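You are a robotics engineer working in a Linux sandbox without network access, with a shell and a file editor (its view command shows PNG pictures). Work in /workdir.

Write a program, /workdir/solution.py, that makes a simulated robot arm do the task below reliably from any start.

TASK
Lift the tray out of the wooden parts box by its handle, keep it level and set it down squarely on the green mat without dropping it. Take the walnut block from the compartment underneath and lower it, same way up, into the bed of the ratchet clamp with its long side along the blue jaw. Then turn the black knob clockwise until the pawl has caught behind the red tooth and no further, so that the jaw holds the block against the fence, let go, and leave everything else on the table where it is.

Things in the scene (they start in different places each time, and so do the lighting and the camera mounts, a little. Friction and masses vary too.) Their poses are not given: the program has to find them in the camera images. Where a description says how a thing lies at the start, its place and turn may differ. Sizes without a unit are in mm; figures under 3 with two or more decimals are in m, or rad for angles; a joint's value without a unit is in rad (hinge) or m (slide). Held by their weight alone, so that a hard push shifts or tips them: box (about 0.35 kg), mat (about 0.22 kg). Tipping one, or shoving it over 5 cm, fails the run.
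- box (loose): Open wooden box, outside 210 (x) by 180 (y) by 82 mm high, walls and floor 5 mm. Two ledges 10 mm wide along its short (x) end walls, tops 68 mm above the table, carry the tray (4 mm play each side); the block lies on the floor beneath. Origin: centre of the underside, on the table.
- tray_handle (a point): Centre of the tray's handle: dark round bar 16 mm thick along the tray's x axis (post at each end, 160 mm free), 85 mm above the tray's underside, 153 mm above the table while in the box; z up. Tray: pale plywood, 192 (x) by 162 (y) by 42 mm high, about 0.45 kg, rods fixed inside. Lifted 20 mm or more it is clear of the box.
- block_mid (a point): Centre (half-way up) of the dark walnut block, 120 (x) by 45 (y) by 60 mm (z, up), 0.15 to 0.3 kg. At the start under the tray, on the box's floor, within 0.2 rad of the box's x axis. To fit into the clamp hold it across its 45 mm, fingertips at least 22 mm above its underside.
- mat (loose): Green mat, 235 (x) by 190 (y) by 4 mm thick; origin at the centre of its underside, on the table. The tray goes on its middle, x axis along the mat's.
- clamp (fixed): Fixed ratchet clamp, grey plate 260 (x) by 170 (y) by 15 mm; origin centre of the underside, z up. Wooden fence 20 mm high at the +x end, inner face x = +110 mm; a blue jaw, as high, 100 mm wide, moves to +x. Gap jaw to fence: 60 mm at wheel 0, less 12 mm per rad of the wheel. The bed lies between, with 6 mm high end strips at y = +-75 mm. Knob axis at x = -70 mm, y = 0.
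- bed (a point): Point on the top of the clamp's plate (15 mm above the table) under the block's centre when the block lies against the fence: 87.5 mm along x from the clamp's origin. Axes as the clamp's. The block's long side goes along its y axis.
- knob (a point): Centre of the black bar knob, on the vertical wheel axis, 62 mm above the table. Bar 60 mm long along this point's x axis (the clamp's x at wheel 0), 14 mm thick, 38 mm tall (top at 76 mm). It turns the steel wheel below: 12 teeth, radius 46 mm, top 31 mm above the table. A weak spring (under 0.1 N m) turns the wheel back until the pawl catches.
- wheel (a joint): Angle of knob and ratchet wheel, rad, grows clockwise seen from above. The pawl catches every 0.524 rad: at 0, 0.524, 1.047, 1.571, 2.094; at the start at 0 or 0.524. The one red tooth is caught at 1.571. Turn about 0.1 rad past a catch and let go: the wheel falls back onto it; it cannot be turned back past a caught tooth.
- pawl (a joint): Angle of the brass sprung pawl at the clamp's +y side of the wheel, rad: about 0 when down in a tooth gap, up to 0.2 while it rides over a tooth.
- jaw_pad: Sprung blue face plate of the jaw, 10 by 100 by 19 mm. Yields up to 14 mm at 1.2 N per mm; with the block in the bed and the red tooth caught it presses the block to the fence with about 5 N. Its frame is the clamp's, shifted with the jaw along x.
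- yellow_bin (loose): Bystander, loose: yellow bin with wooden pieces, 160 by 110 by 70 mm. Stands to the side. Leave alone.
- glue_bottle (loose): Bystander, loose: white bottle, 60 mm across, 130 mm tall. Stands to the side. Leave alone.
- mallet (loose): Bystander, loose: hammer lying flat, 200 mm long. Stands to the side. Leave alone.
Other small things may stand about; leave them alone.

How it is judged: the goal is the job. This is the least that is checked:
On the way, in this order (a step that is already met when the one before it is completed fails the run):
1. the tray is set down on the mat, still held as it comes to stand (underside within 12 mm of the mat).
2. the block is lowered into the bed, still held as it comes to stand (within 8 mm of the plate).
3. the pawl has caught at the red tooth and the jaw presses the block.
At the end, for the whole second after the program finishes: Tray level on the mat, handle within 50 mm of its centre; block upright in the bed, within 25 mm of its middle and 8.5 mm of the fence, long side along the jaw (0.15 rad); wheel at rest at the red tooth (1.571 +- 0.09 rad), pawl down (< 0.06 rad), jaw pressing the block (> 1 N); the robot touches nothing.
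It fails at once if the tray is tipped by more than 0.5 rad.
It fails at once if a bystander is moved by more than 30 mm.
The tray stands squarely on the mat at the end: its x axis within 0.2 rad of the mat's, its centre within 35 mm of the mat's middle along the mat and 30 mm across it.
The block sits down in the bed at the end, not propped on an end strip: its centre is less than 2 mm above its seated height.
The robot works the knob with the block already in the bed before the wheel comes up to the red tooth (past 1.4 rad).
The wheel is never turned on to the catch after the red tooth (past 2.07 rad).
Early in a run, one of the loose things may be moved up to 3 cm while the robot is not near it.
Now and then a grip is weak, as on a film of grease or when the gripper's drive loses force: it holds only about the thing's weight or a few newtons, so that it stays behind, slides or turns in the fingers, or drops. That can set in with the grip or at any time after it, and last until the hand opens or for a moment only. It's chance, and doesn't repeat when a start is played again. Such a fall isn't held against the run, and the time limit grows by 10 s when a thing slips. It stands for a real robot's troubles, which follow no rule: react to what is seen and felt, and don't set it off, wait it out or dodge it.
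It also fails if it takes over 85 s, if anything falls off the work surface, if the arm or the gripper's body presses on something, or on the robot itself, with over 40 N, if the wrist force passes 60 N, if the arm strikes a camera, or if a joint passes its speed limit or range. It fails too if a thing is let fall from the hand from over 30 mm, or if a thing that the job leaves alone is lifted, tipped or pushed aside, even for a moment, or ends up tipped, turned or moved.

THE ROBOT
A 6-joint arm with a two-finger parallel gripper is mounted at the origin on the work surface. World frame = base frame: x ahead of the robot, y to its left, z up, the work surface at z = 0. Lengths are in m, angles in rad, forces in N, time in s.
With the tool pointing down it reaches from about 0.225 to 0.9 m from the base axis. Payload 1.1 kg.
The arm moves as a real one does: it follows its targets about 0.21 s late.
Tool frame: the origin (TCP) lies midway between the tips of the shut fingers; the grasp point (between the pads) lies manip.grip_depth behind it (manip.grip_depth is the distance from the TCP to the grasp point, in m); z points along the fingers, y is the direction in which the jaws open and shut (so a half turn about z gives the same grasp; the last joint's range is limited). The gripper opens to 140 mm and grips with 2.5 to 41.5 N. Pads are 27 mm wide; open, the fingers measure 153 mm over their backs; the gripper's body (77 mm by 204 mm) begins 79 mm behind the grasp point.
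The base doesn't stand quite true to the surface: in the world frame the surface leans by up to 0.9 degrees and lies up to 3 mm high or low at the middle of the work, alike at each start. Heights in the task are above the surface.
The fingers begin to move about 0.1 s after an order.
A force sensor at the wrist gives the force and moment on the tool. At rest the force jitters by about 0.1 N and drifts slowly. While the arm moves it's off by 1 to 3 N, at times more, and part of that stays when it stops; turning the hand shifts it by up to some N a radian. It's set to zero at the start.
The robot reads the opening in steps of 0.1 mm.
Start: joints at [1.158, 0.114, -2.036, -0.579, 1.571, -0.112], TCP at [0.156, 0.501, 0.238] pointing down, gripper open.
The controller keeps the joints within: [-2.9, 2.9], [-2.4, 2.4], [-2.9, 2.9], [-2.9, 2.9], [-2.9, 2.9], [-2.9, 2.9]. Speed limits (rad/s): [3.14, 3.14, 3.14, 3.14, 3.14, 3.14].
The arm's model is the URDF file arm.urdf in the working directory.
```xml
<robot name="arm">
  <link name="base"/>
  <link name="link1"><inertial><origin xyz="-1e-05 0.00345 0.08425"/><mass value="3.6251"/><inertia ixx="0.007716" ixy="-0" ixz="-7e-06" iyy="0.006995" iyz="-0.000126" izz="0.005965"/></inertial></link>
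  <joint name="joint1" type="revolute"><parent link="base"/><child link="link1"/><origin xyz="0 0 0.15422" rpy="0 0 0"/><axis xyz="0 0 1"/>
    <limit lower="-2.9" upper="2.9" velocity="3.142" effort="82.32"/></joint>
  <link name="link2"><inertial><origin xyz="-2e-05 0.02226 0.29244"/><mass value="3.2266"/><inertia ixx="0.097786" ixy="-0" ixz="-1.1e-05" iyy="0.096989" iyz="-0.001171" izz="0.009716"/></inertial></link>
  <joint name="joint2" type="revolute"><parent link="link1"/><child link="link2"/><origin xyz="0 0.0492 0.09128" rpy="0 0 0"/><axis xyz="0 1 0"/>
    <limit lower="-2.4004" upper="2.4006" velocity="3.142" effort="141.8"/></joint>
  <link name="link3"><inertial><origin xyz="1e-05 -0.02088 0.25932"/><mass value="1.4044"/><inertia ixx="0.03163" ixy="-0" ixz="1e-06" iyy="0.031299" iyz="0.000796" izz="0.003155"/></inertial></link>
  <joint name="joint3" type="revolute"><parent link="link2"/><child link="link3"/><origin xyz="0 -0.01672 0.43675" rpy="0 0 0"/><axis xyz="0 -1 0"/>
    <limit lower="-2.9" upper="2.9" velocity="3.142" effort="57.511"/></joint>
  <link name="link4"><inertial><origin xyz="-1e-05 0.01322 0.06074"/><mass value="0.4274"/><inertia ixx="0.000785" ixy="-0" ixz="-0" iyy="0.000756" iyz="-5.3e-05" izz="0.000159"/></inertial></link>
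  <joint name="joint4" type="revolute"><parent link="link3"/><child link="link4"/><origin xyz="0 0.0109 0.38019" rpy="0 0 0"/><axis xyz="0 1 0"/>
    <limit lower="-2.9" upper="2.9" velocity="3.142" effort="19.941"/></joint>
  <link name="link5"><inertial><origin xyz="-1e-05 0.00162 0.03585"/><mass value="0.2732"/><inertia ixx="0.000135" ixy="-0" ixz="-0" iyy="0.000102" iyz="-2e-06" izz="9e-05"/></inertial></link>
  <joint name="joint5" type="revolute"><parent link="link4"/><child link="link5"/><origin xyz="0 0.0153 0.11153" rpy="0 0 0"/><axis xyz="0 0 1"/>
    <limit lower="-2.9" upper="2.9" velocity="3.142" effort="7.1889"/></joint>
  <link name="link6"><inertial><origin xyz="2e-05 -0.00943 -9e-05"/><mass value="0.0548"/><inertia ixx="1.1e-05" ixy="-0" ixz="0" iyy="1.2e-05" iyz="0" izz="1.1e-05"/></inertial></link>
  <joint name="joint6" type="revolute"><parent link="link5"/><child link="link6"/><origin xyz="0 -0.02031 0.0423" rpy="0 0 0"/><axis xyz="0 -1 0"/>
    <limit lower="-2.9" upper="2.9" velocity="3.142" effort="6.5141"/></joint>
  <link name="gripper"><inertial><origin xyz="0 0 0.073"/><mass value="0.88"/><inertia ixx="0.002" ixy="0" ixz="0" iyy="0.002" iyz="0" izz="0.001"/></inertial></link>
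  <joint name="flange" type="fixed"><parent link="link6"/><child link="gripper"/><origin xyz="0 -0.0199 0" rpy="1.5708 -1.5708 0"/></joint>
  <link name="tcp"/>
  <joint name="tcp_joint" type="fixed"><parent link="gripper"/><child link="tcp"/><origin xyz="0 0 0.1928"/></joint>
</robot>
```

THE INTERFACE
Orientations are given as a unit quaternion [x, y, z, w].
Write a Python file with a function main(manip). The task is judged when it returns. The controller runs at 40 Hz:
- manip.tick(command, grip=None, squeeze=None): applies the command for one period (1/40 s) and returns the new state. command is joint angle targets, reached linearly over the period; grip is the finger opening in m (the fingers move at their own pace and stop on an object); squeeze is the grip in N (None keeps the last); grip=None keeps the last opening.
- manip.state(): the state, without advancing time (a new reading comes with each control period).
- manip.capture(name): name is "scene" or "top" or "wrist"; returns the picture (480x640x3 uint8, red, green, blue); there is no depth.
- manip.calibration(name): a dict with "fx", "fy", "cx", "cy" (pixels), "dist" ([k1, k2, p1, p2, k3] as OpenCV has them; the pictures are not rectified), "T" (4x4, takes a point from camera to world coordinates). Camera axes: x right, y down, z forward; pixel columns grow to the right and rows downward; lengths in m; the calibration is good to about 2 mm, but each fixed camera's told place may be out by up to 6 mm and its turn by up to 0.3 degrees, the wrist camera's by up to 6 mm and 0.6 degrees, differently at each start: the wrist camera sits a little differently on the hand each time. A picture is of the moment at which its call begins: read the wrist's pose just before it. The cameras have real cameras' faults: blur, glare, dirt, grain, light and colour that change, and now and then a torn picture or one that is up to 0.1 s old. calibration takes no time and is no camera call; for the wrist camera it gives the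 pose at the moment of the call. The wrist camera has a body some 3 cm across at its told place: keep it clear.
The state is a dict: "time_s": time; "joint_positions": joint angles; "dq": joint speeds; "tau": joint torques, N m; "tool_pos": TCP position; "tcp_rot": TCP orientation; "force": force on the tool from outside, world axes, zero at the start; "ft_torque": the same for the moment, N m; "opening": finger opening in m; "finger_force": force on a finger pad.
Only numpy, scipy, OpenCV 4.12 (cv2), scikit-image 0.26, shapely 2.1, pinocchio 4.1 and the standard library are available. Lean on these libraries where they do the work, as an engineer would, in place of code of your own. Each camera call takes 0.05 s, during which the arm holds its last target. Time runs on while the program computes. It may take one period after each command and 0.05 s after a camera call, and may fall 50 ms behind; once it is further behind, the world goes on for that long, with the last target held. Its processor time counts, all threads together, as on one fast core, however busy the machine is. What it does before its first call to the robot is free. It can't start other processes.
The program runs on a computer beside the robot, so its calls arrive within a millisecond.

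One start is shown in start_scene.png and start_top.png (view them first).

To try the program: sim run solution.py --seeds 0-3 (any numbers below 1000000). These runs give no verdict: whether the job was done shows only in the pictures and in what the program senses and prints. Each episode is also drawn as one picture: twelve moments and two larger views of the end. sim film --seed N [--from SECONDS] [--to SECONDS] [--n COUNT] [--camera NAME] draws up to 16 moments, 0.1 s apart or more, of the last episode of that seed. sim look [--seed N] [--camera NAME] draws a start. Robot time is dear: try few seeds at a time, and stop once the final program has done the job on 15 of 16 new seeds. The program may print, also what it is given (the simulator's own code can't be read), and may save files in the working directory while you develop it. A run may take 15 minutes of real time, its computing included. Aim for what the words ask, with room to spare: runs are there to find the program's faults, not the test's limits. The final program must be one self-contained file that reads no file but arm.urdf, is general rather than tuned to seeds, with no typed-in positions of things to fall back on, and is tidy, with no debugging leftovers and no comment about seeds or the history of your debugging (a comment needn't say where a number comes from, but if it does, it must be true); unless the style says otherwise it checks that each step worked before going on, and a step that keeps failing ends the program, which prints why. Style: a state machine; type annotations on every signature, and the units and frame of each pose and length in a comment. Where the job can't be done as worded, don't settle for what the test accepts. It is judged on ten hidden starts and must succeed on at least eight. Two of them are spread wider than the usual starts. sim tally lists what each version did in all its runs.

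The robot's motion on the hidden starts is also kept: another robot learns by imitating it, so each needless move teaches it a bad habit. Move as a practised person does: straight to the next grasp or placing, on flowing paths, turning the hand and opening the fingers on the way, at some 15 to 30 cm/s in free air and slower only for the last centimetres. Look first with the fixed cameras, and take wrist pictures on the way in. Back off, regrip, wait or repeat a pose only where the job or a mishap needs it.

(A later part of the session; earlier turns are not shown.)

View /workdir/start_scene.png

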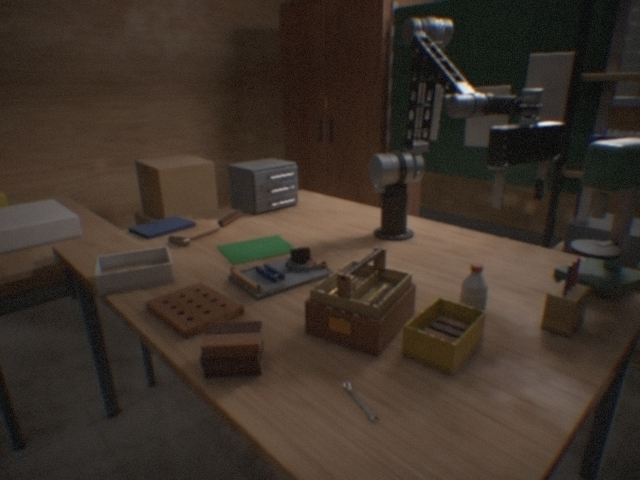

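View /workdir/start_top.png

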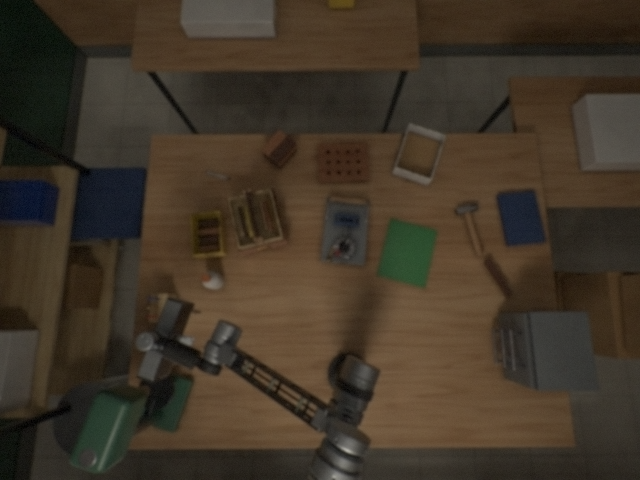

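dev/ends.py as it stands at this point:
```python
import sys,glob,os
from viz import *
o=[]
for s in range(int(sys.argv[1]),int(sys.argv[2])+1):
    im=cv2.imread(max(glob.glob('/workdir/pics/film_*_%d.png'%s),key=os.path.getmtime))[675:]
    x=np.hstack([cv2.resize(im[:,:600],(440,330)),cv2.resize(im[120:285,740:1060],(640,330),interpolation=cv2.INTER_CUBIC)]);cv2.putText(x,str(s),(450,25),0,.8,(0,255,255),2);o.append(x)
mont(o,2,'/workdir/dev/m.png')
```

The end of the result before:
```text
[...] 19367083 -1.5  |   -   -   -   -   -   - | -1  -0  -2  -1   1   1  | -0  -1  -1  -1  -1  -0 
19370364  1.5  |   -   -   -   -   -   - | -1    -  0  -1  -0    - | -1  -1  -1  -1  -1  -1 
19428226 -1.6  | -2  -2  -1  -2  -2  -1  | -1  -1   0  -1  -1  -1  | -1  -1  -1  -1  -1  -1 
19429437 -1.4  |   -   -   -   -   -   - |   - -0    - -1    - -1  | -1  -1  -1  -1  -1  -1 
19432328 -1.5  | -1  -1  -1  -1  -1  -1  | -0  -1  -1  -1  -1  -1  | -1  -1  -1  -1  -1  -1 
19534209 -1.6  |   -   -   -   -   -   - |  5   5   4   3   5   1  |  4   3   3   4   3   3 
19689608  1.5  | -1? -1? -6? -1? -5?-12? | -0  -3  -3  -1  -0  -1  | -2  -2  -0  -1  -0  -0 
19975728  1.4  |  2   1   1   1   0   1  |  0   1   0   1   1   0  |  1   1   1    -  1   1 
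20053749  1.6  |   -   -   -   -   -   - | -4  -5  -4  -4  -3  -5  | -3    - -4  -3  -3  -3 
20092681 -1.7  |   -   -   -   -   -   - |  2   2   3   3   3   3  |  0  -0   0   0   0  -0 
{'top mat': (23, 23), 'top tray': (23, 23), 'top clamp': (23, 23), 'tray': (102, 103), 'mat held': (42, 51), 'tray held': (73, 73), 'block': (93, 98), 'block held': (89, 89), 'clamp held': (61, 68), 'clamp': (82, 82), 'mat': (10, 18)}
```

```bash
cd /workdir/dev; cat rec.py stale.py > f_s.py; awk 'length>120{print NR": "length}' ../solution.py; cd ..; sim run dev/f_s.py --seeds 105-106; python - <<'E'
import ast,re
s=open('solution.py').read();t=ast.parse(s)
for n in ast.walk(t):
    if isinstance(n,ast.FunctionDef):
        if n.returns is None or any(a.annotation is None and a.arg!='self' for a in n.args.args):print('untyped',n.name)
        if len(re.findall(r'\b'+n.name+r'\b',s,re.I))<2:print('unused',n.name)
for n in re.findall(r'^([A-Z_]+) =',s,re.M):
    if len(re.findall(r'\b'+n+r'\b',s))<2:print('unused',n)
E
```

```text
seed 105: ran (23.32 s, 0.72 s of it while the program computed)
  peaks (forces smoothed over 0.04 s; joint_speed as a share of its limit): {'wrist_N': 9.26, 'joint_speed': 0.51}
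  printed:
      seat tray [0.8 0.8 1.1] {0: 0, 1: 0} held  0.92[ 1  2 -3 -6] 0.96[ 1  1 -1 -8] 0.94[ 1  2 -1 -9]
      placed tray [ 11.  15.   2.   5. -13.  -1.]
      seat block [-0.3 -0.5  1.7] {0: 2, 1: 4} held  1.00[ -1   1 -10  13] 0.77[-4 -2 20 39]* 0.76[-1  0 27 20]
      placed block [  1.  -1.   3.  -6. -42.  17.]
    Done after 21.8 s.
      ff  4.27:2 4.29:40 8.17:0 11.82:26 11.84:40 16.34:0 19.07:25 20.82:1
      gaps [(0.1, 0.72)]
    REC 20890897 wrist [-3.7  0.4  2.8 -0.7 -1.9  6. ] table [  1.6  -9.4 -13.2]
seed 106: ran (27.66 s, 0.86 s of it while the program computed)
  peaks (forces smoothed over 0.04 s; joint_speed as a share of its limit): {'wrist_N': 12.38, 'joint_speed': 0.57}
  printed:
      seat tray [2.6 0.9 6.7] {0: 0, 1: 0} held  0.77[  0   7  67 -25]* 0.79[0 1 4 4] 0.72[0 1 6 5] 0.76[  2   1  20 -13]
      placed tray [  0.  15.   8.  -2. -15. -10.]
      seat block [-0.1 -1.   3.4] {0: 3, 1: 1} held  1.00[ 0  5 -6  3]* 1.00[ 0  0 -6  0] 1.00[  0   0 -14   2]
      placed block [-0. -1.  5. 10. -5. 10.]
    Done after 26.1 s.
      ff  5.88:0 5.90:40 10.80:0 15.62:35 19.82:0 22.93:25 25.12:2
      gaps [(0.1, 0.83)]
    REC 20897955 wrist [ 0.2 -0.7  3.8 -4.1  2.7  1. ] table [  1.4  -5.9 -10.2]
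seed 105 drawn, picture: /workdir/pics/film_62_105.png
seed 106 drawn, picture: /workdir/pics/film_62_106.png
2 run
unused main
```

```bash
cd /workdir; sim run solution.py --seeds 200-207 | grep -v -e drawn -e printed; cd dev; python ends.py 200 207
```

View /workdir/dev/m.png

```text
seed 200: ran (23.66 s, 0.63 s of it while the program computed)
  peaks (forces smoothed over 0.04 s; joint_speed as a share of its limit): {'wrist_N': 14.35, 'joint_speed': 0.44}
    Done after 22.3 s.
seed 201: ran (23.58 s, 0.88 s of it while the program computed)
  peaks (forces smoothed over 0.04 s; joint_speed as a share of its limit): {'wrist_N': 12.81, 'joint_speed': 0.51}
    Done after 22.2 s.
seed 202: ran (23.93 s, 1.08 s of it while the program computed)
  peaks (forces smoothed over 0.04 s; joint_speed as a share of its limit): {'wrist_N': 15.93, 'joint_speed': 0.45}
    Done after 22.6 s.
seed 203: ran (21.77 s, 0.78 s of it while the program computed)
  peaks (forces smoothed over 0.04 s; joint_speed as a share of its limit): {'wrist_N': 12.6, 'joint_speed': 0.54}
    Done after 20.5 s.
seed 204: ran (21.62 s, 0.52 s of it while the program computed)
  peaks (forces smoothed over 0.04 s; joint_speed as a share of its limit): {'wrist_N': 14.55, 'joint_speed': 0.48}
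    Done after 20.3 s.
seed 205: ran (26.36 s, 0.76 s of it while the program computed)
  peaks (forces smoothed over 0.04 s; joint_speed as a share of its limit): {'wrist_N': 15.64, 'joint_speed': 0.45}
    Done after 25.0 s.
seed 206: ran (21.94 s, 0.52 s of it while the program computed)
  peaks (forces smoothed over 0.04 s; joint_speed as a share of its limit): {'wrist_N': 14.9, 'joint_speed': 0.58}
    Done after 20.6 s.
seed 207: ran (29.51 s, 2.78 s of it while the program computed)
  peaks (forces smoothed over 0.04 s; joint_speed as a share of its limit): {'wrist_N': 34.98, 'joint_speed': 0.47}
    12.7 s, PLACE_BLOCK: the block slipped out of the fingers
    17.1 s, TAKE_BLOCK: the fingers stand at 50 mm and do not have the block
    25.9 s, PLACE_BLOCK: the block met something 18 mm above its place
    26.3 s, PLACE_BLOCK: the hand ran into something
    28.2 s, PLACE_BLOCK: the block met something 17 mm above its place
    Stopped: PLACE_BLOCK failed 4 times.
8 run
```

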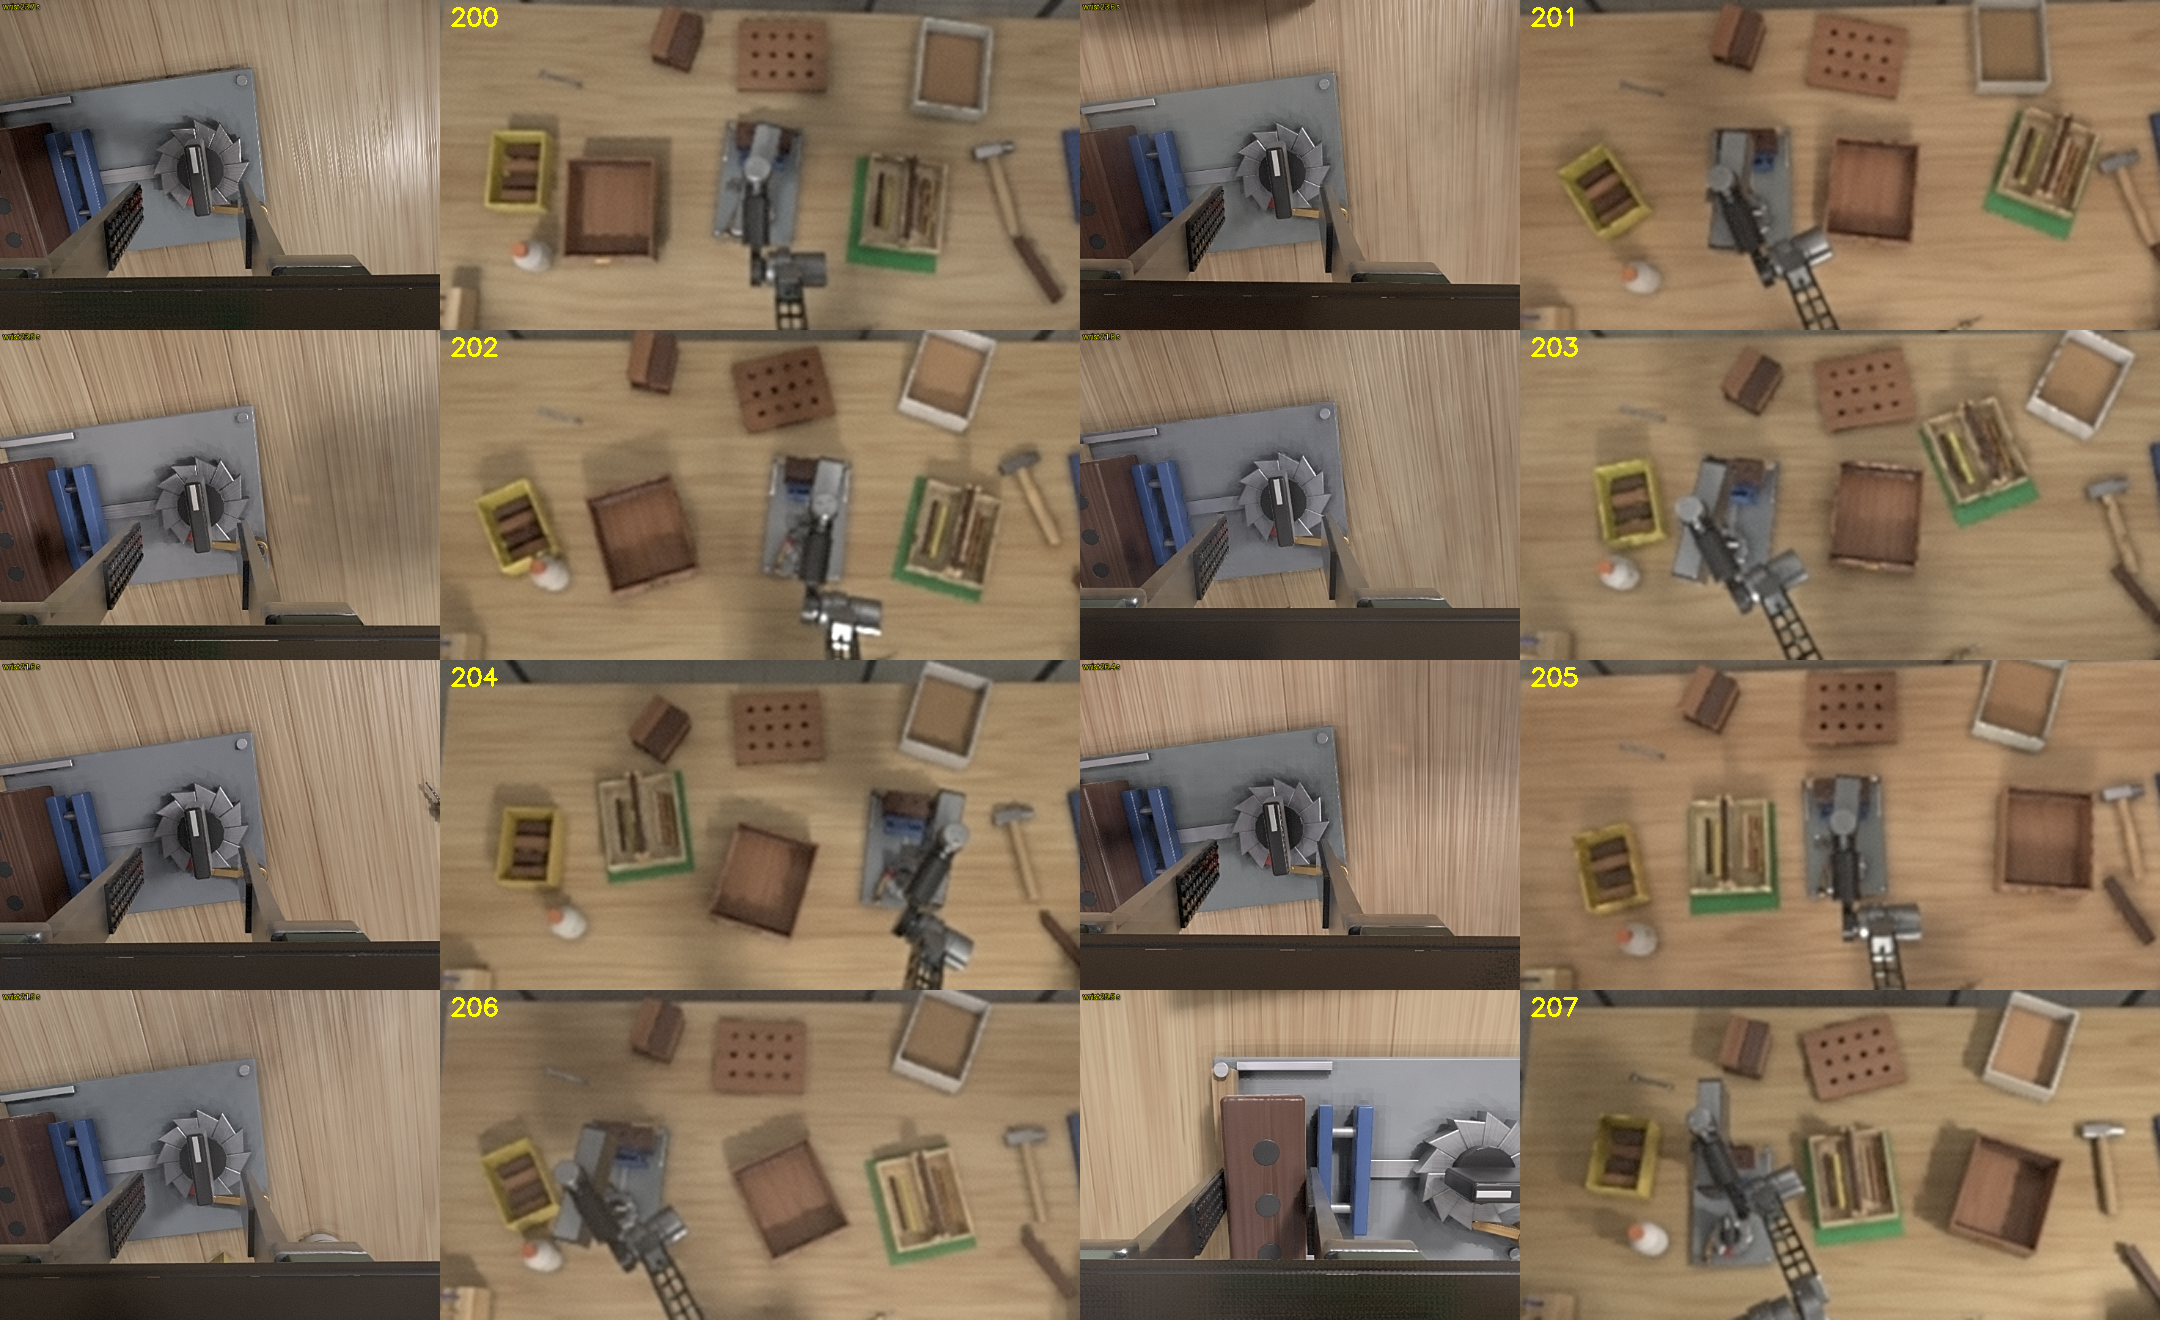

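```bash
cd /workdir; sim film --seed 207 --from 11.8 --to 26.8 --n 16 --camera wrist; cp $(ls -t pics/part* | head -1) dev/m2.png;sim film --seed 207 --from 21 --to 28.2 --n 9 --camera scene; cp $(ls -t pics/part* | head -1) dev/m.png
```

View /workdir/dev/m2.png

View /workdir/dev/m.png

```text
picture: /workdir/pics/part_4_207.png
picture: /workdir/pics/part_5_207.png
```

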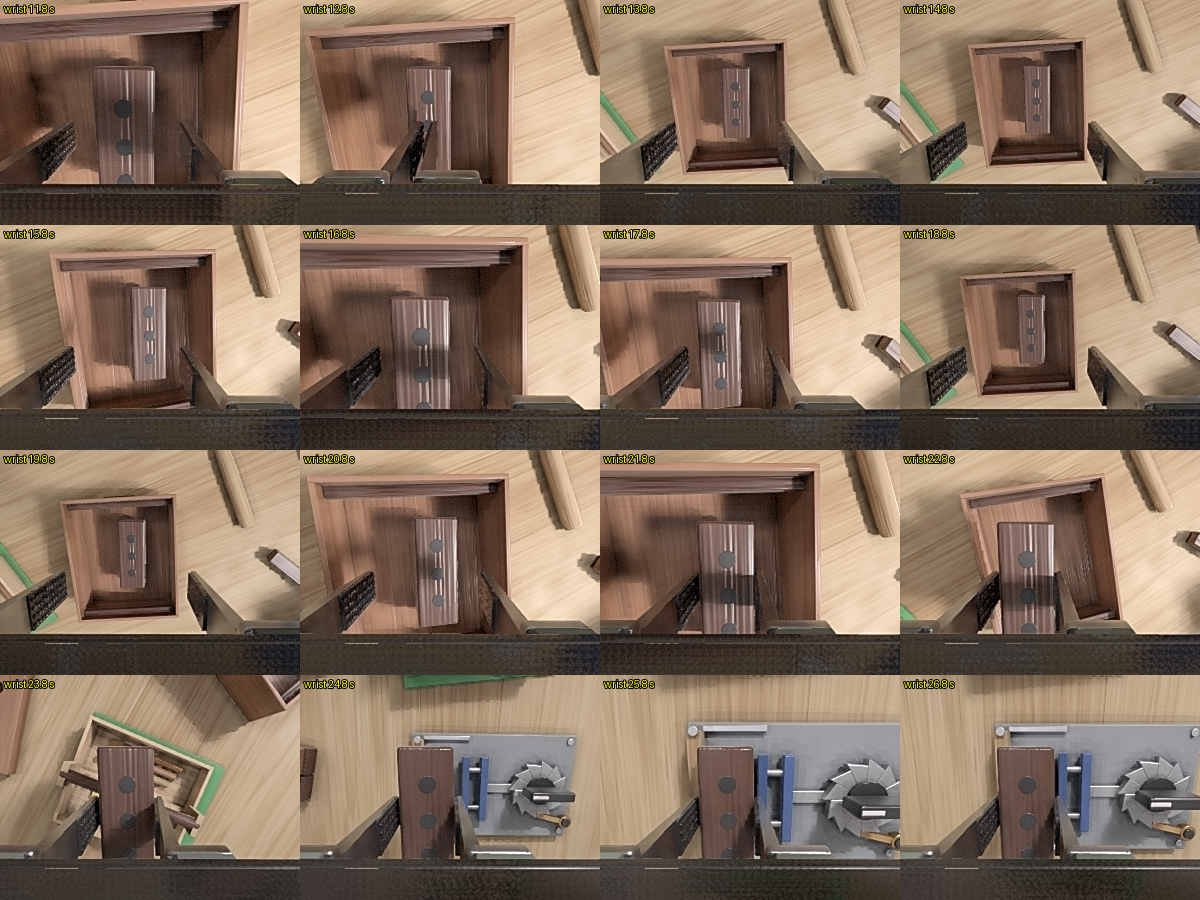

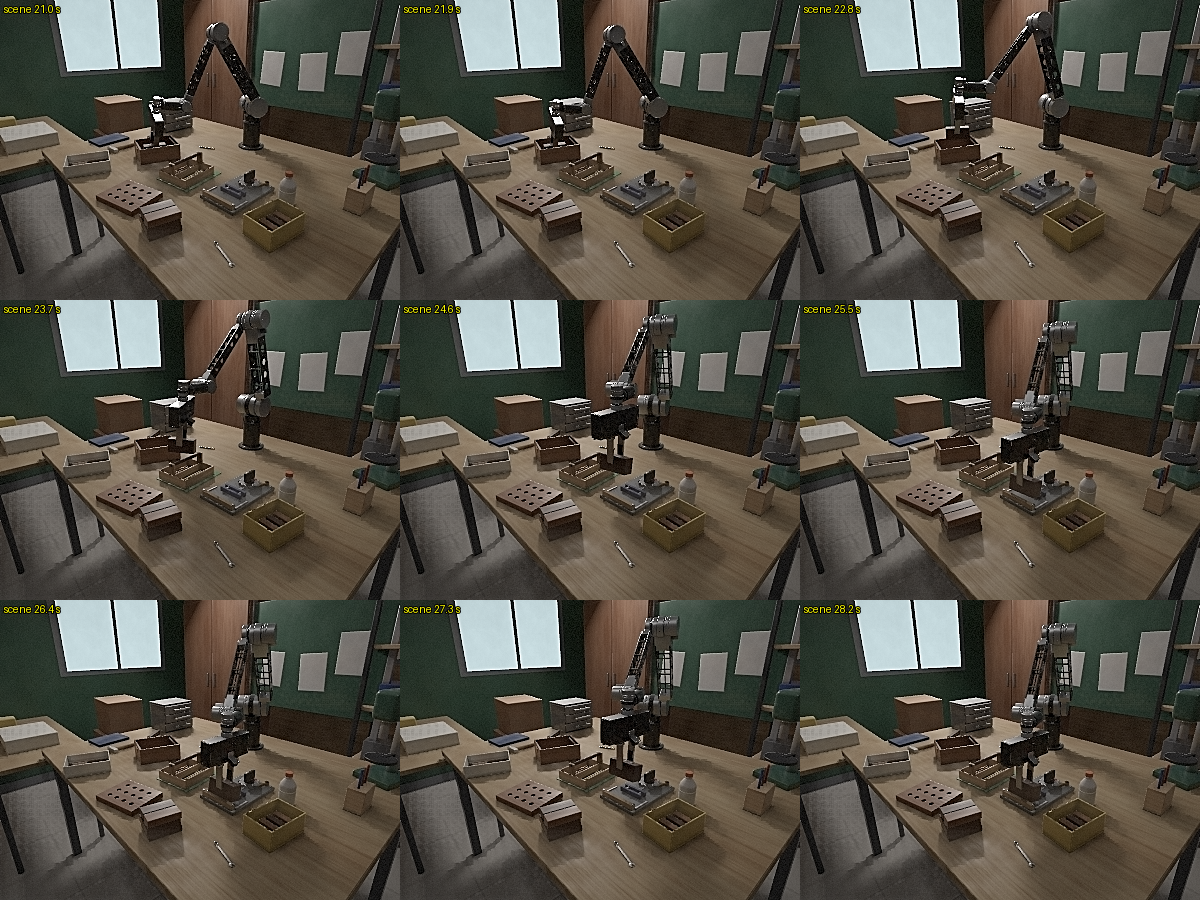

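```bash
cd /workdir; cat dev/c_job.py
```

```bash
cd /workdir; cat dev/a_vision.py
```

```bash
cd /workdir; cat dev/b_arm.py; cat dev/hook.py dev/fault.py; sim tally | tail -30
```

```text


# ---------------------------------------------------------------------------- the job

# Heights of the TCP in m, in the frame of the tray, the block and the clamp.
TRAY_GRIP = HANDLE_HEIGHT - 0.024
BLOCK_GRIP = 0.029
KNOB_GRIP = 0.052
# Heights of the TCP in m, table frame.
OVER_TRAY = 0.11  # clears the tray on the mat, and the box
OVER_KNOB = KNOB_TOP + 0.012  # clears the knob, and the block in the bed
LOOKOUT = 0.23  # gives a view of a fallen thing
OVERTURN = 0.13  # rad past the red tooth's catch
# Standard deviations of a pose; m and rad, table frame.
LOOSE = (0.012, 0.012, 0.0, 0.0, 0.0, 0.06)  # how a loose thing may move between pictures
FIXED = (0.002, 0.002, 0.0, 0.0, 0.0, 0.01)  # lets a closer view of an unmoved thing overrule earlier ones
FROM_ABOVE = (0.009, 0.009, 0.0, 0.0, 0.0, 0.03)  # error of a pose from the top camera
IN_HAND = (0.005, 0.005, 0.008, 0.08, 0.08, 0.01)  # how a held thing may shift in the fingers
SET_DOWN = (0.005, 0.005, 0.002, 0.04, 0.04, 0.02)  # how a thing may settle when it is let go
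ATTEMPTS = 4  # failures of one step that end the program


class Step(Enum):
    """The states of the job."""
    SURVEY = auto()
    TAKE_TRAY = auto()
    PLACE_TRAY = auto()
    FIND_TRAY = auto()
    TAKE_BLOCK = auto()
    PLACE_BLOCK = auto()
    FIND_BLOCK = auto()
    TAKE_KNOB = auto()
    TURN_KNOB = auto()
    CHECK_CLAMP = auto()
    DONE = auto()


# Where the job goes on after a mishap that leaves the hand empty. Other steps are tried again.
RECOVERY = {
    Step.TAKE_TRAY: Step.FIND_TRAY, Step.PLACE_TRAY: Step.FIND_TRAY,
    Step.TAKE_BLOCK: Step.FIND_BLOCK, Step.PLACE_BLOCK: Step.FIND_BLOCK,
    Step.TAKE_KNOB: Step.CHECK_CLAMP, Step.TURN_KNOB: Step.CHECK_CLAMP,
}


@dataclass
class Hold:
    """What is between the fingers."""
    name: str
    width: float  # m, the opening when the grip was taken
    offset: Frame  # the thing in the hand frame


def hand_pose(frame: Frame) -> Pose:
    """The pose (world) of a hand frame (world), its yaw unwrapped to suit the last joint."""
    pose = pose_of(frame)
    pose[5] += last_joint(pose) - wrapped(last_joint(pose), 2 * np.pi)
    return pose


def last_joint(pose: Pose) -> float:
    """The last joint's angle (rad) for an upright hand pose (world)."""
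    return np.arctan2(pose[1], pose[0]) - np.arcsin(ARM_OFFSET / np.hypot(pose[0], pose[1])) - pose[5]


class Job:
    """The state machine: each step is a method that returns the next step or raises a Mishap."""

    def __init__(self, manip: Any) -> None:
        self.arm = Arm(manip)
        self.scene = Scene()
        self.hold: Hold | None = None
        self.evidence = {0: 0.0, 1: 0.0}  # catch on which the wheel may be resting -> the pictures' support

    @property
    def catch(self) -> int:
        """The catch on which the wheel most likely rests."""
        return max(self.evidence, key=self.evidence.get)

    def run(self) -> None:
        """Work through the steps until the job is done or one of them keeps failing."""
        step, failures = Step.SURVEY, dict.fromkeys(Step, 0)
        while step is not Step.DONE:
            try:
                step = getattr(self, step.name.lower())()
            except Mishap as mishap:
                print(f"{self.arm.time:.1f} s, {step.name}: {mishap}")
                failures[step] += 1
                if failures[step] >= ATTEMPTS:
                    print(f"Stopped: {step.name} failed {ATTEMPTS} times.")
                    return
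                if not self.hold:
                    step = mishap.resume or RECOVERY.get(step, step)
        print(f"Done after {self.arm.time:.1f} s.")

    # ------------------------------------------------------------------ looking

    def look(self, name: str) -> bool:
        """Take a wrist picture on the way to `name`; says whether its pose is now known well enough."""
        picture = self.arm.picture("wrist")
        if self.hold:
            self.see_held(picture)
        if name == "clamp":
            return self.see_clamp(picture)
        if name == "block":
            return self.see_block(picture)
        if name == "mat":
            self.see_mat(picture)
            return True  # if the carried tray hides it, the top camera has shown it well enough
        return self.scene.observe(picture, name, LOOSE)

    def see_block(self, picture: Picture) -> bool:
        """Find the block near its estimate, discounting a shift that a late picture would also show."""
        scene, before = self.scene, self.scene.pose("block")
        if not scene.locate(picture, "block", scene.parts["block"], (0.05, 0.045, 0.27), 0.0017):
            return False
        stride = LATEST * (picture.calibration["T"][:2, :3] @ picture.twist[:3])  # m, world x and y
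        doubtful = np.clip((scene.pose("block") - before)[:2] @ stride / (stride @ stride + 1e-9), 0.0, 1.0)
        scene.mean[Scene.SLOT["block"]][:2] -= 0.7 * doubtful * stride
        return True

    def see_mat(self, picture: Picture) -> None:
        """Refine the mat's pose; if it shows, but not where it should be, ask the top camera where it has gone."""
        unmoved = self.scene.fit(picture, "mat", MAT_PARTS, FIXED)
        if unmoved.share > 0.85 and unmoved.mean[Scene.AGE] < 1.2 * LATEST:
            self.scene.adopt(unmoved)
        elif unmoved.support > 4.0:
            self.scene.observe(self.arm.picture("top"), "mat", LOOSE)

    def see_clamp(self, picture: Picture) -> bool:
        """Refine the clamp's pose and weigh up the wheel's catch; says whether both are known."""
        models = {catch: CLAMP_PARTS + ratchet_parts(catch) for catch in self.evidence}
        fits = {catch: self.scene.fit(picture, "clamp", parts, FIXED) for catch, parts in models.items()}
        if not any(fit.good for fit in fits.values()) or not all(fit.support for fit in fits.values()):
            return False
        for catch, fit in fits.items():
            view = within(self.scene.camera(picture, fit.mean), self.scene.frame("clamp", fit.mean))
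            self.evidence[catch] += knob_likeness(picture, view, catch) + fit.support / 30
        self.scene.parts["clamp"] = models[self.catch]
        second, best = sorted(self.evidence.values())[-2:]
        return self.scene.adopt(fits[self.catch]) and best - second > 0.25

    def note_held(self, hand: Frame, spread: Sequence[float] = IN_HAND) -> None:
        """Put the held thing where the hand (world) should have it, give or take `spread` (m, rad)."""
        pose = pose_of(within(self.scene.table(), hand @ self.hold.offset))
        self.scene.assume(self.hold.name, pose, spread)

    def see_held(self, picture: Picture) -> None:
        """Allow for the held thing having slid or turned in the fingers."""
        self.note_held(picture.hand)
        scene, name = self.scene, self.hold.name
        picture = replace(picture, twist=np.zeros(6))  # the thing moves with the camera
        for slide in (0.0, 0.011, 0.022):  # m
            fit = scene.fit(picture, name, scene.parts[name], start=scene.pose(name) - UP * slide)
            if fit.share > 0.7:
                offset = self.between_pads(name, within(picture.hand, scene.frame(name, fit.mean)))
                slip = pose_of(within(self.hold.offset, offset))
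                if np.linalg.norm(slip[:3]) > 0.004 or np.linalg.norm(slip[3:5]) > 0.055:
                    self.hold.offset = offset
                return

    @staticmethod
    def between_pads(name: str, offset: Frame) -> Frame:
        """The nearest way for a thing (hand frame) to sit centred between the pads and parallel to them."""
        to_pads = shift(z=HANDLE_HEIGHT if name == "tray" else BLOCK_GRIP)
        pose = pose_of(offset @ to_pads)
        pose[1] = 0.0
        pose[5] -= wrapped(pose[5])
        if name == "block":  # only the round handle can roll
            pose[3] = 0.0
        return frame_of(pose) @ np.linalg.inv(to_pads)

    # ------------------------------------------------------------------ moving

    def tick(self) -> None:
        """One control period, with a watch on the wrist force and on the grip."""
        arm = self.arm
        arm.tick()
        force, earlier = np.median(list(arm.forces)[-3:], axis=0), arm.forces[0]
        rising = np.linalg.norm(force) > np.linalg.norm(earlier) + 2.0
        if rising and (np.linalg.norm(force) > FORCE_LIMIT or np.linalg.norm(force - earlier) > KNOCK):
            arm.halt()
            raise Mishap("the hand ran into something")
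        if self.hold and arm.state["opening"] < self.hold.width - 0.006:
            arm.brake()
            self.note_held(arm.hand)
            name, self.hold = self.hold.name, None
            raise Mishap(f"the {name} slipped out of the fingers")

    def run_until(self, time: float) -> None:
        """Follow the strokes until `time` (s)."""
        while self.arm.time < time:
            self.tick()

    def either_way(self, frame: Frame, hand: Frame, wanted: float | None = None, sweep: float = 0.0) -> Frame:
        """`hand`, given in a symmetric `frame` (world), or the same after a half turn: whichever is handier.

        `wanted` (rad, world) is the yaw to be nearest to, by default the present one, and `sweep`
        (rad) is a clockwise turn for which the last joint must have room.
        """
        def effort(choice: Frame) -> float:
            pose = hand_pose(frame @ choice)
            turning = abs(pose[5] - (self.arm.goal[5] if wanted is None else wanted))
            cramped = max(-last_joint(pose), last_joint(pose) + sweep) > JOINT_RANGE[5] - 0.08
            return turning + 0.4 * abs(last_joint(pose)) + 100.0 * cramped

        return min(hand, shift(yaw=np.pi) @ hand, key=effort)

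    def world_height(self, height: float) -> float:
        """World z (m) of a height (m, table frame) at the hand's goal."""
        return moved(self.scene.table(), np.r_[self.arm.goal[:2], height])[2]

    def lift(self, clear: float) -> float:
        """Start rising to a little over `clear` (m, table frame); returns when (s) the TCP is ordered past it."""
        arm, level = self.arm, self.world_height(clear)
        if arm.goal[2] < level + 0.02:
            rise = UP * (level + 0.025 - arm.goal[2])
            arm.push(rise, stroke_time(rise, CLOSE_SPEED if self.hold else SPEED))
        time = arm.time
        while arm.target(time)[2] < level:
            time += PERIOD
        return time

    def travel(self, goal: Callable[[], Frame], name: str, clear: float, entry: float) -> None:
        """Rise, cross and come down to `goal` (hand frame, world) in one arc, steered by pictures of `name`.

        The TCP crosses no lower than `clear` (m, table frame) and is lined up by the time it is
        `entry` (m) above the goal. Returns while the hand is still slowing down.
        """
        arm = self.arm

        def approach() -> tuple[Pose, Pose]:
            """The level move and the descent along the fingers (both world) that remain to the goal."""
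            frame = goal()
            rest = hand_pose(frame) - arm.goal
            down = np.r_[frame[:3, 2] * rest[2] / frame[2, 2], np.zeros(3)]
            return rest - down, down

        set_off = self.lift(clear)
        risen, (level, down) = arm.end_time, approach()
        arrival = set_off + arm.push(level, start=set_off).duration
        descent = Stroke(down, 0.0, stroke_time(down, CLOSE_SPEED))
        descend_at = max(risen - 0.1, arrival + 0.2 - descent.time_at(1 - entry / max(-down[2], entry)))
        glances = [arrival + lead for lead in (-0.35, 0.05, 0.33) if arrival + lead > set_off + 0.3 or lead >= 0]
        seen = sinking = descending = False
        while glances or not descending:
            if glances and arm.time >= glances[0]:
                glances.pop(0)
                seen |= self.look(name)
                level, down = approach()
                change = level + down if descending else level
                arm.push(change, max(stroke_time(change), arrival - arm.time))
                if not seen and not glances:
                    if arm.time > arrival + 0.8:
                        raise Mishap(f"the wrist camera cannot make out the {name}")
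                    glances.append(arm.time + 0.25)
            if seen and not descending and arm.time >= descend_at:
                down, descending = approach()[1], True
                arm.push(down, stroke_time(down, CLOSE_SPEED))
            elif not seen and not sinking and arm.time >= descend_at:  # keep moving, but no lower than is safe
                sinking = True
                arm.push(UP * (self.world_height(clear) - arm.goal[2]), 0.6)
            self.tick()
        self.run_until(arm.end_time - RAMP / 2)

    def grip(self, name: str, width: float, squeeze: float) -> None:
        """Close the fingers with `squeeze` (N) and check that they press on something about `width` (m) wide."""
        arm = self.arm
        self.run_until(arm.end_time + 0.1)
        for _ in range(ATTEMPTS):
            arm.opening, arm.squeeze = 0.0, squeeze
            ordered, openings = arm.time, deque([arm.state["opening"]], maxlen=4)
            while arm.time < ordered + 0.3 or (np.ptp(openings) > 0.0003 and arm.time < ordered + 2.0):
                self.tick()
                openings.append(arm.state["opening"])
            if arm.state["finger_force"] > 0.5 * squeeze or openings[-1] < width / 2:
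                break
            print(f"{arm.time:.1f} s: the grip on the {name} is weak, taking it again")
            self.release(openings[-1] + 0.015)
        if abs(arm.state["opening"] - width) > 0.005:
            raise Mishap(f"the fingers stand at {1000 * arm.state['opening']:.0f} mm and do not have the {name}")

    def pick(self, name: str, width: float, squeeze: float) -> None:
        """Grip a thing that is `width` (m) wide with `squeeze` (N), and note how it sits in the hand."""
        self.grip(name, width, squeeze)
        offset = self.between_pads(name, within(self.arm.hand, self.scene.frame(name)))
        self.hold = Hold(name, self.arm.state["opening"], offset)

    def release(self, opening: float) -> None:
        """Open the fingers to `opening` (m) and wait until they are off the thing."""
        arm = self.arm
        if self.hold:
            self.note_held(arm.hand, SET_DOWN)
        self.hold, arm.opening = None, opening
        free, deadline = min(arm.state["opening"] + 0.008, opening - 0.002), arm.time + 1.5
        while arm.state["opening"] < free and arm.time < deadline:
            arm.tick()

    def set_down(self, seat: Frame, load: float) -> None:
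        """Lower the held thing onto `seat` (its frame there, world) until the wrist feels `load` (N)."""
        arm, name = self.arm, self.hold.name
        way = within(seat, frame_of(arm.goal) @ self.hold.offset)[2, 3]
        down = np.r_[-seat[:3, 2], np.zeros(3)]
        approach = arm.push(down * (way - 0.006), stroke_time(down * way, 0.05))
        arm.push(down * 0.015, 1.2, approach.start + approach.duration - RAMP)
        deadline, loads = arm.end_time + LAG, [force[2] for force in arm.forces]
        while min(loads[-2:]) - np.median(loads) < load and arm.time < deadline:
            self.tick()
            loads.append(arm.forces[-1][2])
        arm.brake()
        arm.origin[2] = arm.hand[2, 3]
        if abs(within(seat, arm.hand @ self.hold.offset)[2, 3]) > 0.006:
            self.see_held(arm.picture("wrist"))
            height = within(seat, arm.hand @ self.hold.offset)[2, 3]
            if height > 0.01:
                raise Mishap(f"the {name} met something {1000 * height:.0f} mm above its place")

    def look_for(self, name: str, models: Sequence[list[Part]], top: float, cell: float) -> None:
        """Go above a lost thing and find it by one of its models; `top` and `cell` (m) are as for locate_fallen."""
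        arm = self.arm
        self.release(0.07)
        set_off = self.lift(LOOKOUT - 0.025)
        arm.push(np.r_[self.scene.pose(name)[:2], arm.goal[2], 0.0, 0.0, arm.goal[5]] - arm.goal, start=set_off)
        self.run_until(set_off)
        arm.opening = 0.11
        self.run_until(arm.end_time + LAG)
        picture = arm.picture("wrist")
        found = any(self.scene.locate_fallen(picture, name, parts, top, cell) for parts in models)
        self.tick()  # brings the clock up to date after the search
        if not found:
            raise Mishap(f"the {name} is not to be seen the right way up")

    # ------------------------------------------------------------------ places

    def mat_seat(self) -> Frame:
        """The tray's place on the mat, world."""
        return self.scene.frame("mat") @ shift(z=MAT_HEIGHT)

    def bed(self) -> Frame:
        """The block's place midway between jaw and fence, world."""
        gap = max(OPEN_GAP - JAW_FEED * TOOTH * self.catch, BLOCK_WIDTH)
        return self.scene.frame("clamp") @ shift(FENCE_X - gap / 2, 0.0, PLATE_HEIGHT, np.pi / 2)

    def knob(self) -> Frame:
        """The hand frame (world) that grips the resting knob."""
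        return self.scene.frame("clamp") @ shift(KNOB_X, 0.0, KNOB_GRIP, -TOOTH * self.catch)

    def misplaced(self, name: str, seat: Frame, limits: Sequence[float]) -> bool:
        """Whether a thing's pose in the frame `seat` (world) exceeds `limits` (m, rad), half turns aside."""
        error = pose_of(within(seat, self.scene.frame(name)))
        error[5] = wrapped(error[5])
        return bool(np.any(np.abs(error) > limits))

    # ------------------------------------------------------------------ steps

    def survey(self) -> Step:
        """Calibrate the wrist camera on the finger pads and find the things from above."""
        scene = self.scene
        wrist, top = self.arm.picture("wrist"), self.arm.picture("top")
        scene.adopt(scene.fit(wrist, "pads", pad_parts(wrist.opening)))
        for name, parts, height, turn in (("mat", MAT_PARTS, 0.0, np.pi / 2),
                                          ("tray", TRAY_PARTS, LEDGE_HEIGHT, np.pi),
                                          ("clamp", CLAMP_PARTS + ratchet_parts(0.5), 0.0, np.pi)):
            if name not in scene.parts:
                scene.assume(name, np.r_[WORK_CENTRE, np.zeros(3)] + UP * height, FIXED)
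                if not scene.locate(top, name, parts, (*WORK_REACH, turn), 0.004):
                    raise Mishap(f"the top camera does not show the {name}")
        self.tick()  # brings the clock up to date after the search
        return Step.TAKE_TRAY

    def take_tray(self) -> Step:
        """Grip the middle of the tray's handle."""
        scene = self.scene
        grasp = self.either_way(scene.frame("tray"), shift(z=TRAY_GRIP))
        self.arm.opening = 0.08
        self.travel(lambda: scene.frame("tray") @ grasp, "tray", 0.19, 0.045)
        if "box" not in scene.parts:
            scene.assume("box", scene.pose("tray") * [1, 1, 0, 0, 0, 1], FIXED, BOX_PARTS)
        self.pick("tray", HANDLE_WIDTH, 40.0)
        return Step.PLACE_TRAY

    def place_tray(self) -> Step:
        """Carry the tray level to the middle of the mat, set it down, and check it on the way up."""
        scene, hold = self.scene, self.hold
        scene.observe(self.arm.picture("top"), "mat", LOOSE)
        above = self.either_way(self.mat_seat(), shift(z=0.015) @ np.linalg.inv(hold.offset)) @ hold.offset
        clear = BOX_HEIGHT + 0.015 + TRAY_GRIP  # m, table frame
        self.travel(lambda: self.mat_seat() @ above @ np.linalg.inv(hold.offset), "mat", clear, 0.06)
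        self.set_down(self.mat_seat(), 4.5)
        self.release(0.07)
        self.run_until(self.lift(OVER_TRAY))
        picture = self.arm.picture("wrist")
        if scene.observe(picture, "tray"):
            scene.observe(picture, "mat", LOOSE)
        if self.misplaced("tray", self.mat_seat(), [0.024, 0.02, 0.03, 0.2, 0.2, 0.12]):
            raise Mishap("the tray does not stand squarely on the mat")
        return Step.TAKE_BLOCK

    def find_tray(self) -> Step:
        """Find the tray after a mishap."""
        self.look_for("tray", [TRAY_PARTS], TRAY_HEIGHT, 0.003)
        return Step.TAKE_TRAY

    def take_block(self) -> Step:
        """Grip the block across its width, at its middle if there is room."""
        scene = self.scene
        if "block" not in scene.parts:
            scene.assume("block", scene.pose("box") + UP * BOX_FLOOR, FIXED, BLOCK_ON_WOOD)
        for along, opening in itertools.product((0.0, 0.015, -0.015, 0.03, -0.03), (0.095, 0.07, 0.056)):  # m
            grasp = self.either_way(scene.frame("block"), shift(z=BLOCK_GRIP)) @ shift(x=along)
            if scene.fingers_fit(scene.frame("block") @ grasp, opening):
                break
        else:
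            raise Mishap("there is no room for the fingers beside the block")
        self.arm.opening = opening
        self.travel(lambda: scene.frame("block") @ grasp, "block", OVER_TRAY, 0.055)
        self.pick("block", BLOCK_WIDTH, 40.0)
        return Step.PLACE_BLOCK

    def place_block(self) -> Step:
        """Carry the block to the clamp, lower it into the bed, and check it on the way up."""
        scene, hold = self.scene, self.hold
        scene.parts["block"] = BLOCK_ON_CLAMP
        scene.assume("clamp", scene.pose("clamp"), FROM_ABOVE)  # every attempt measures it afresh
        hover = shift(z=FENCE_HEIGHT - PLATE_HEIGHT + 0.008)
        clear_view = scene.pose("clamp")[5] - np.pi / 2  # rad: turned so, the camera sees the jaw past the block
        above = self.either_way(self.bed(), hover @ np.linalg.inv(hold.offset), clear_view) @ hold.offset
        clear = BOX_HEIGHT + 0.018 + BLOCK_GRIP  # m, table frame
        self.travel(lambda: self.bed() @ above @ np.linalg.inv(hold.offset), "clamp", clear, 0.045)
        self.set_down(self.bed(), 4.0)
        self.release(0.062)
        self.run_until(self.lift(OVER_KNOB))
        scene.observe(self.arm.picture("wrist"), "block")
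        if self.misplaced("block", self.bed(), [0.013, 0.014, 0.018, 0.2, 0.12, 0.12]):
            raise Mishap("the block does not sit in the bed")
        return Step.TAKE_KNOB

    def find_block(self) -> Step:
        """Find the block after a mishap."""
        self.look_for("block", [BLOCK_ON_WOOD, BLOCK_ON_CLAMP], BLOCK_HEIGHT, 0.002)
        return Step.TAKE_BLOCK

    def take_knob(self) -> Step:
        """Grip the knob on the wheel's axis."""
        grasp = self.either_way(self.knob(), np.eye(4), sweep=(RED_CATCH - self.catch) * TOOTH + OVERTURN)
        self.travel(lambda: self.knob() @ grasp, "clamp", OVER_KNOB, 0.03)
        self.grip("knob", KNOB_WIDTH, 25.0)
        return Step.TURN_KNOB

    def turn_knob(self) -> Step:
        """Turn the knob a little past the red tooth's catch, giving way to side loads."""
        arm, catch = self.arm, self.catch
        angle = (RED_CATCH - catch) * TOOTH + OVERTURN
        self.evidence = dict.fromkeys(range(catch, RED_CATCH + 2), 0.0)
        arm.push(np.array([0.0, 0.0, 0.0, 0.0, 0.0, -angle]), angle / 1.2 + RAMP)
        finish, unloaded = arm.end_time + LAG, arm.forces[0]
        while arm.time < finish:
            self.tick()
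            load = arm.forces[-1] - unloaded
            arm.origin[:3] += GIVE * PERIOD * (load - np.clip(load, -7.0, 7.0))
        return Step.CHECK_CLAMP

    def check_clamp(self) -> Step:
        """Let go, lift the hand off and see that the wheel rests at the red tooth."""
        self.release(0.06)
        self.lift(OVER_KNOB + 0.01)
        self.run_until(self.arm.end_time + LAG)
        if not self.look("clamp"):
            raise Mishap("the wrist camera cannot make out the wheel")
        if self.catch < RED_CATCH:
            raise Mishap("the wheel is short of the red tooth", Step.TAKE_KNOB)
        if self.catch > RED_CATCH:
            raise Mishap("the wheel is past the red tooth and cannot be turned back")
        return Step.DONE


def main(manip: Any) -> None:
    """Do the job on the robot behind `manip`."""
    cv2.setNumThreads(1)
    Job(manip).run()
```

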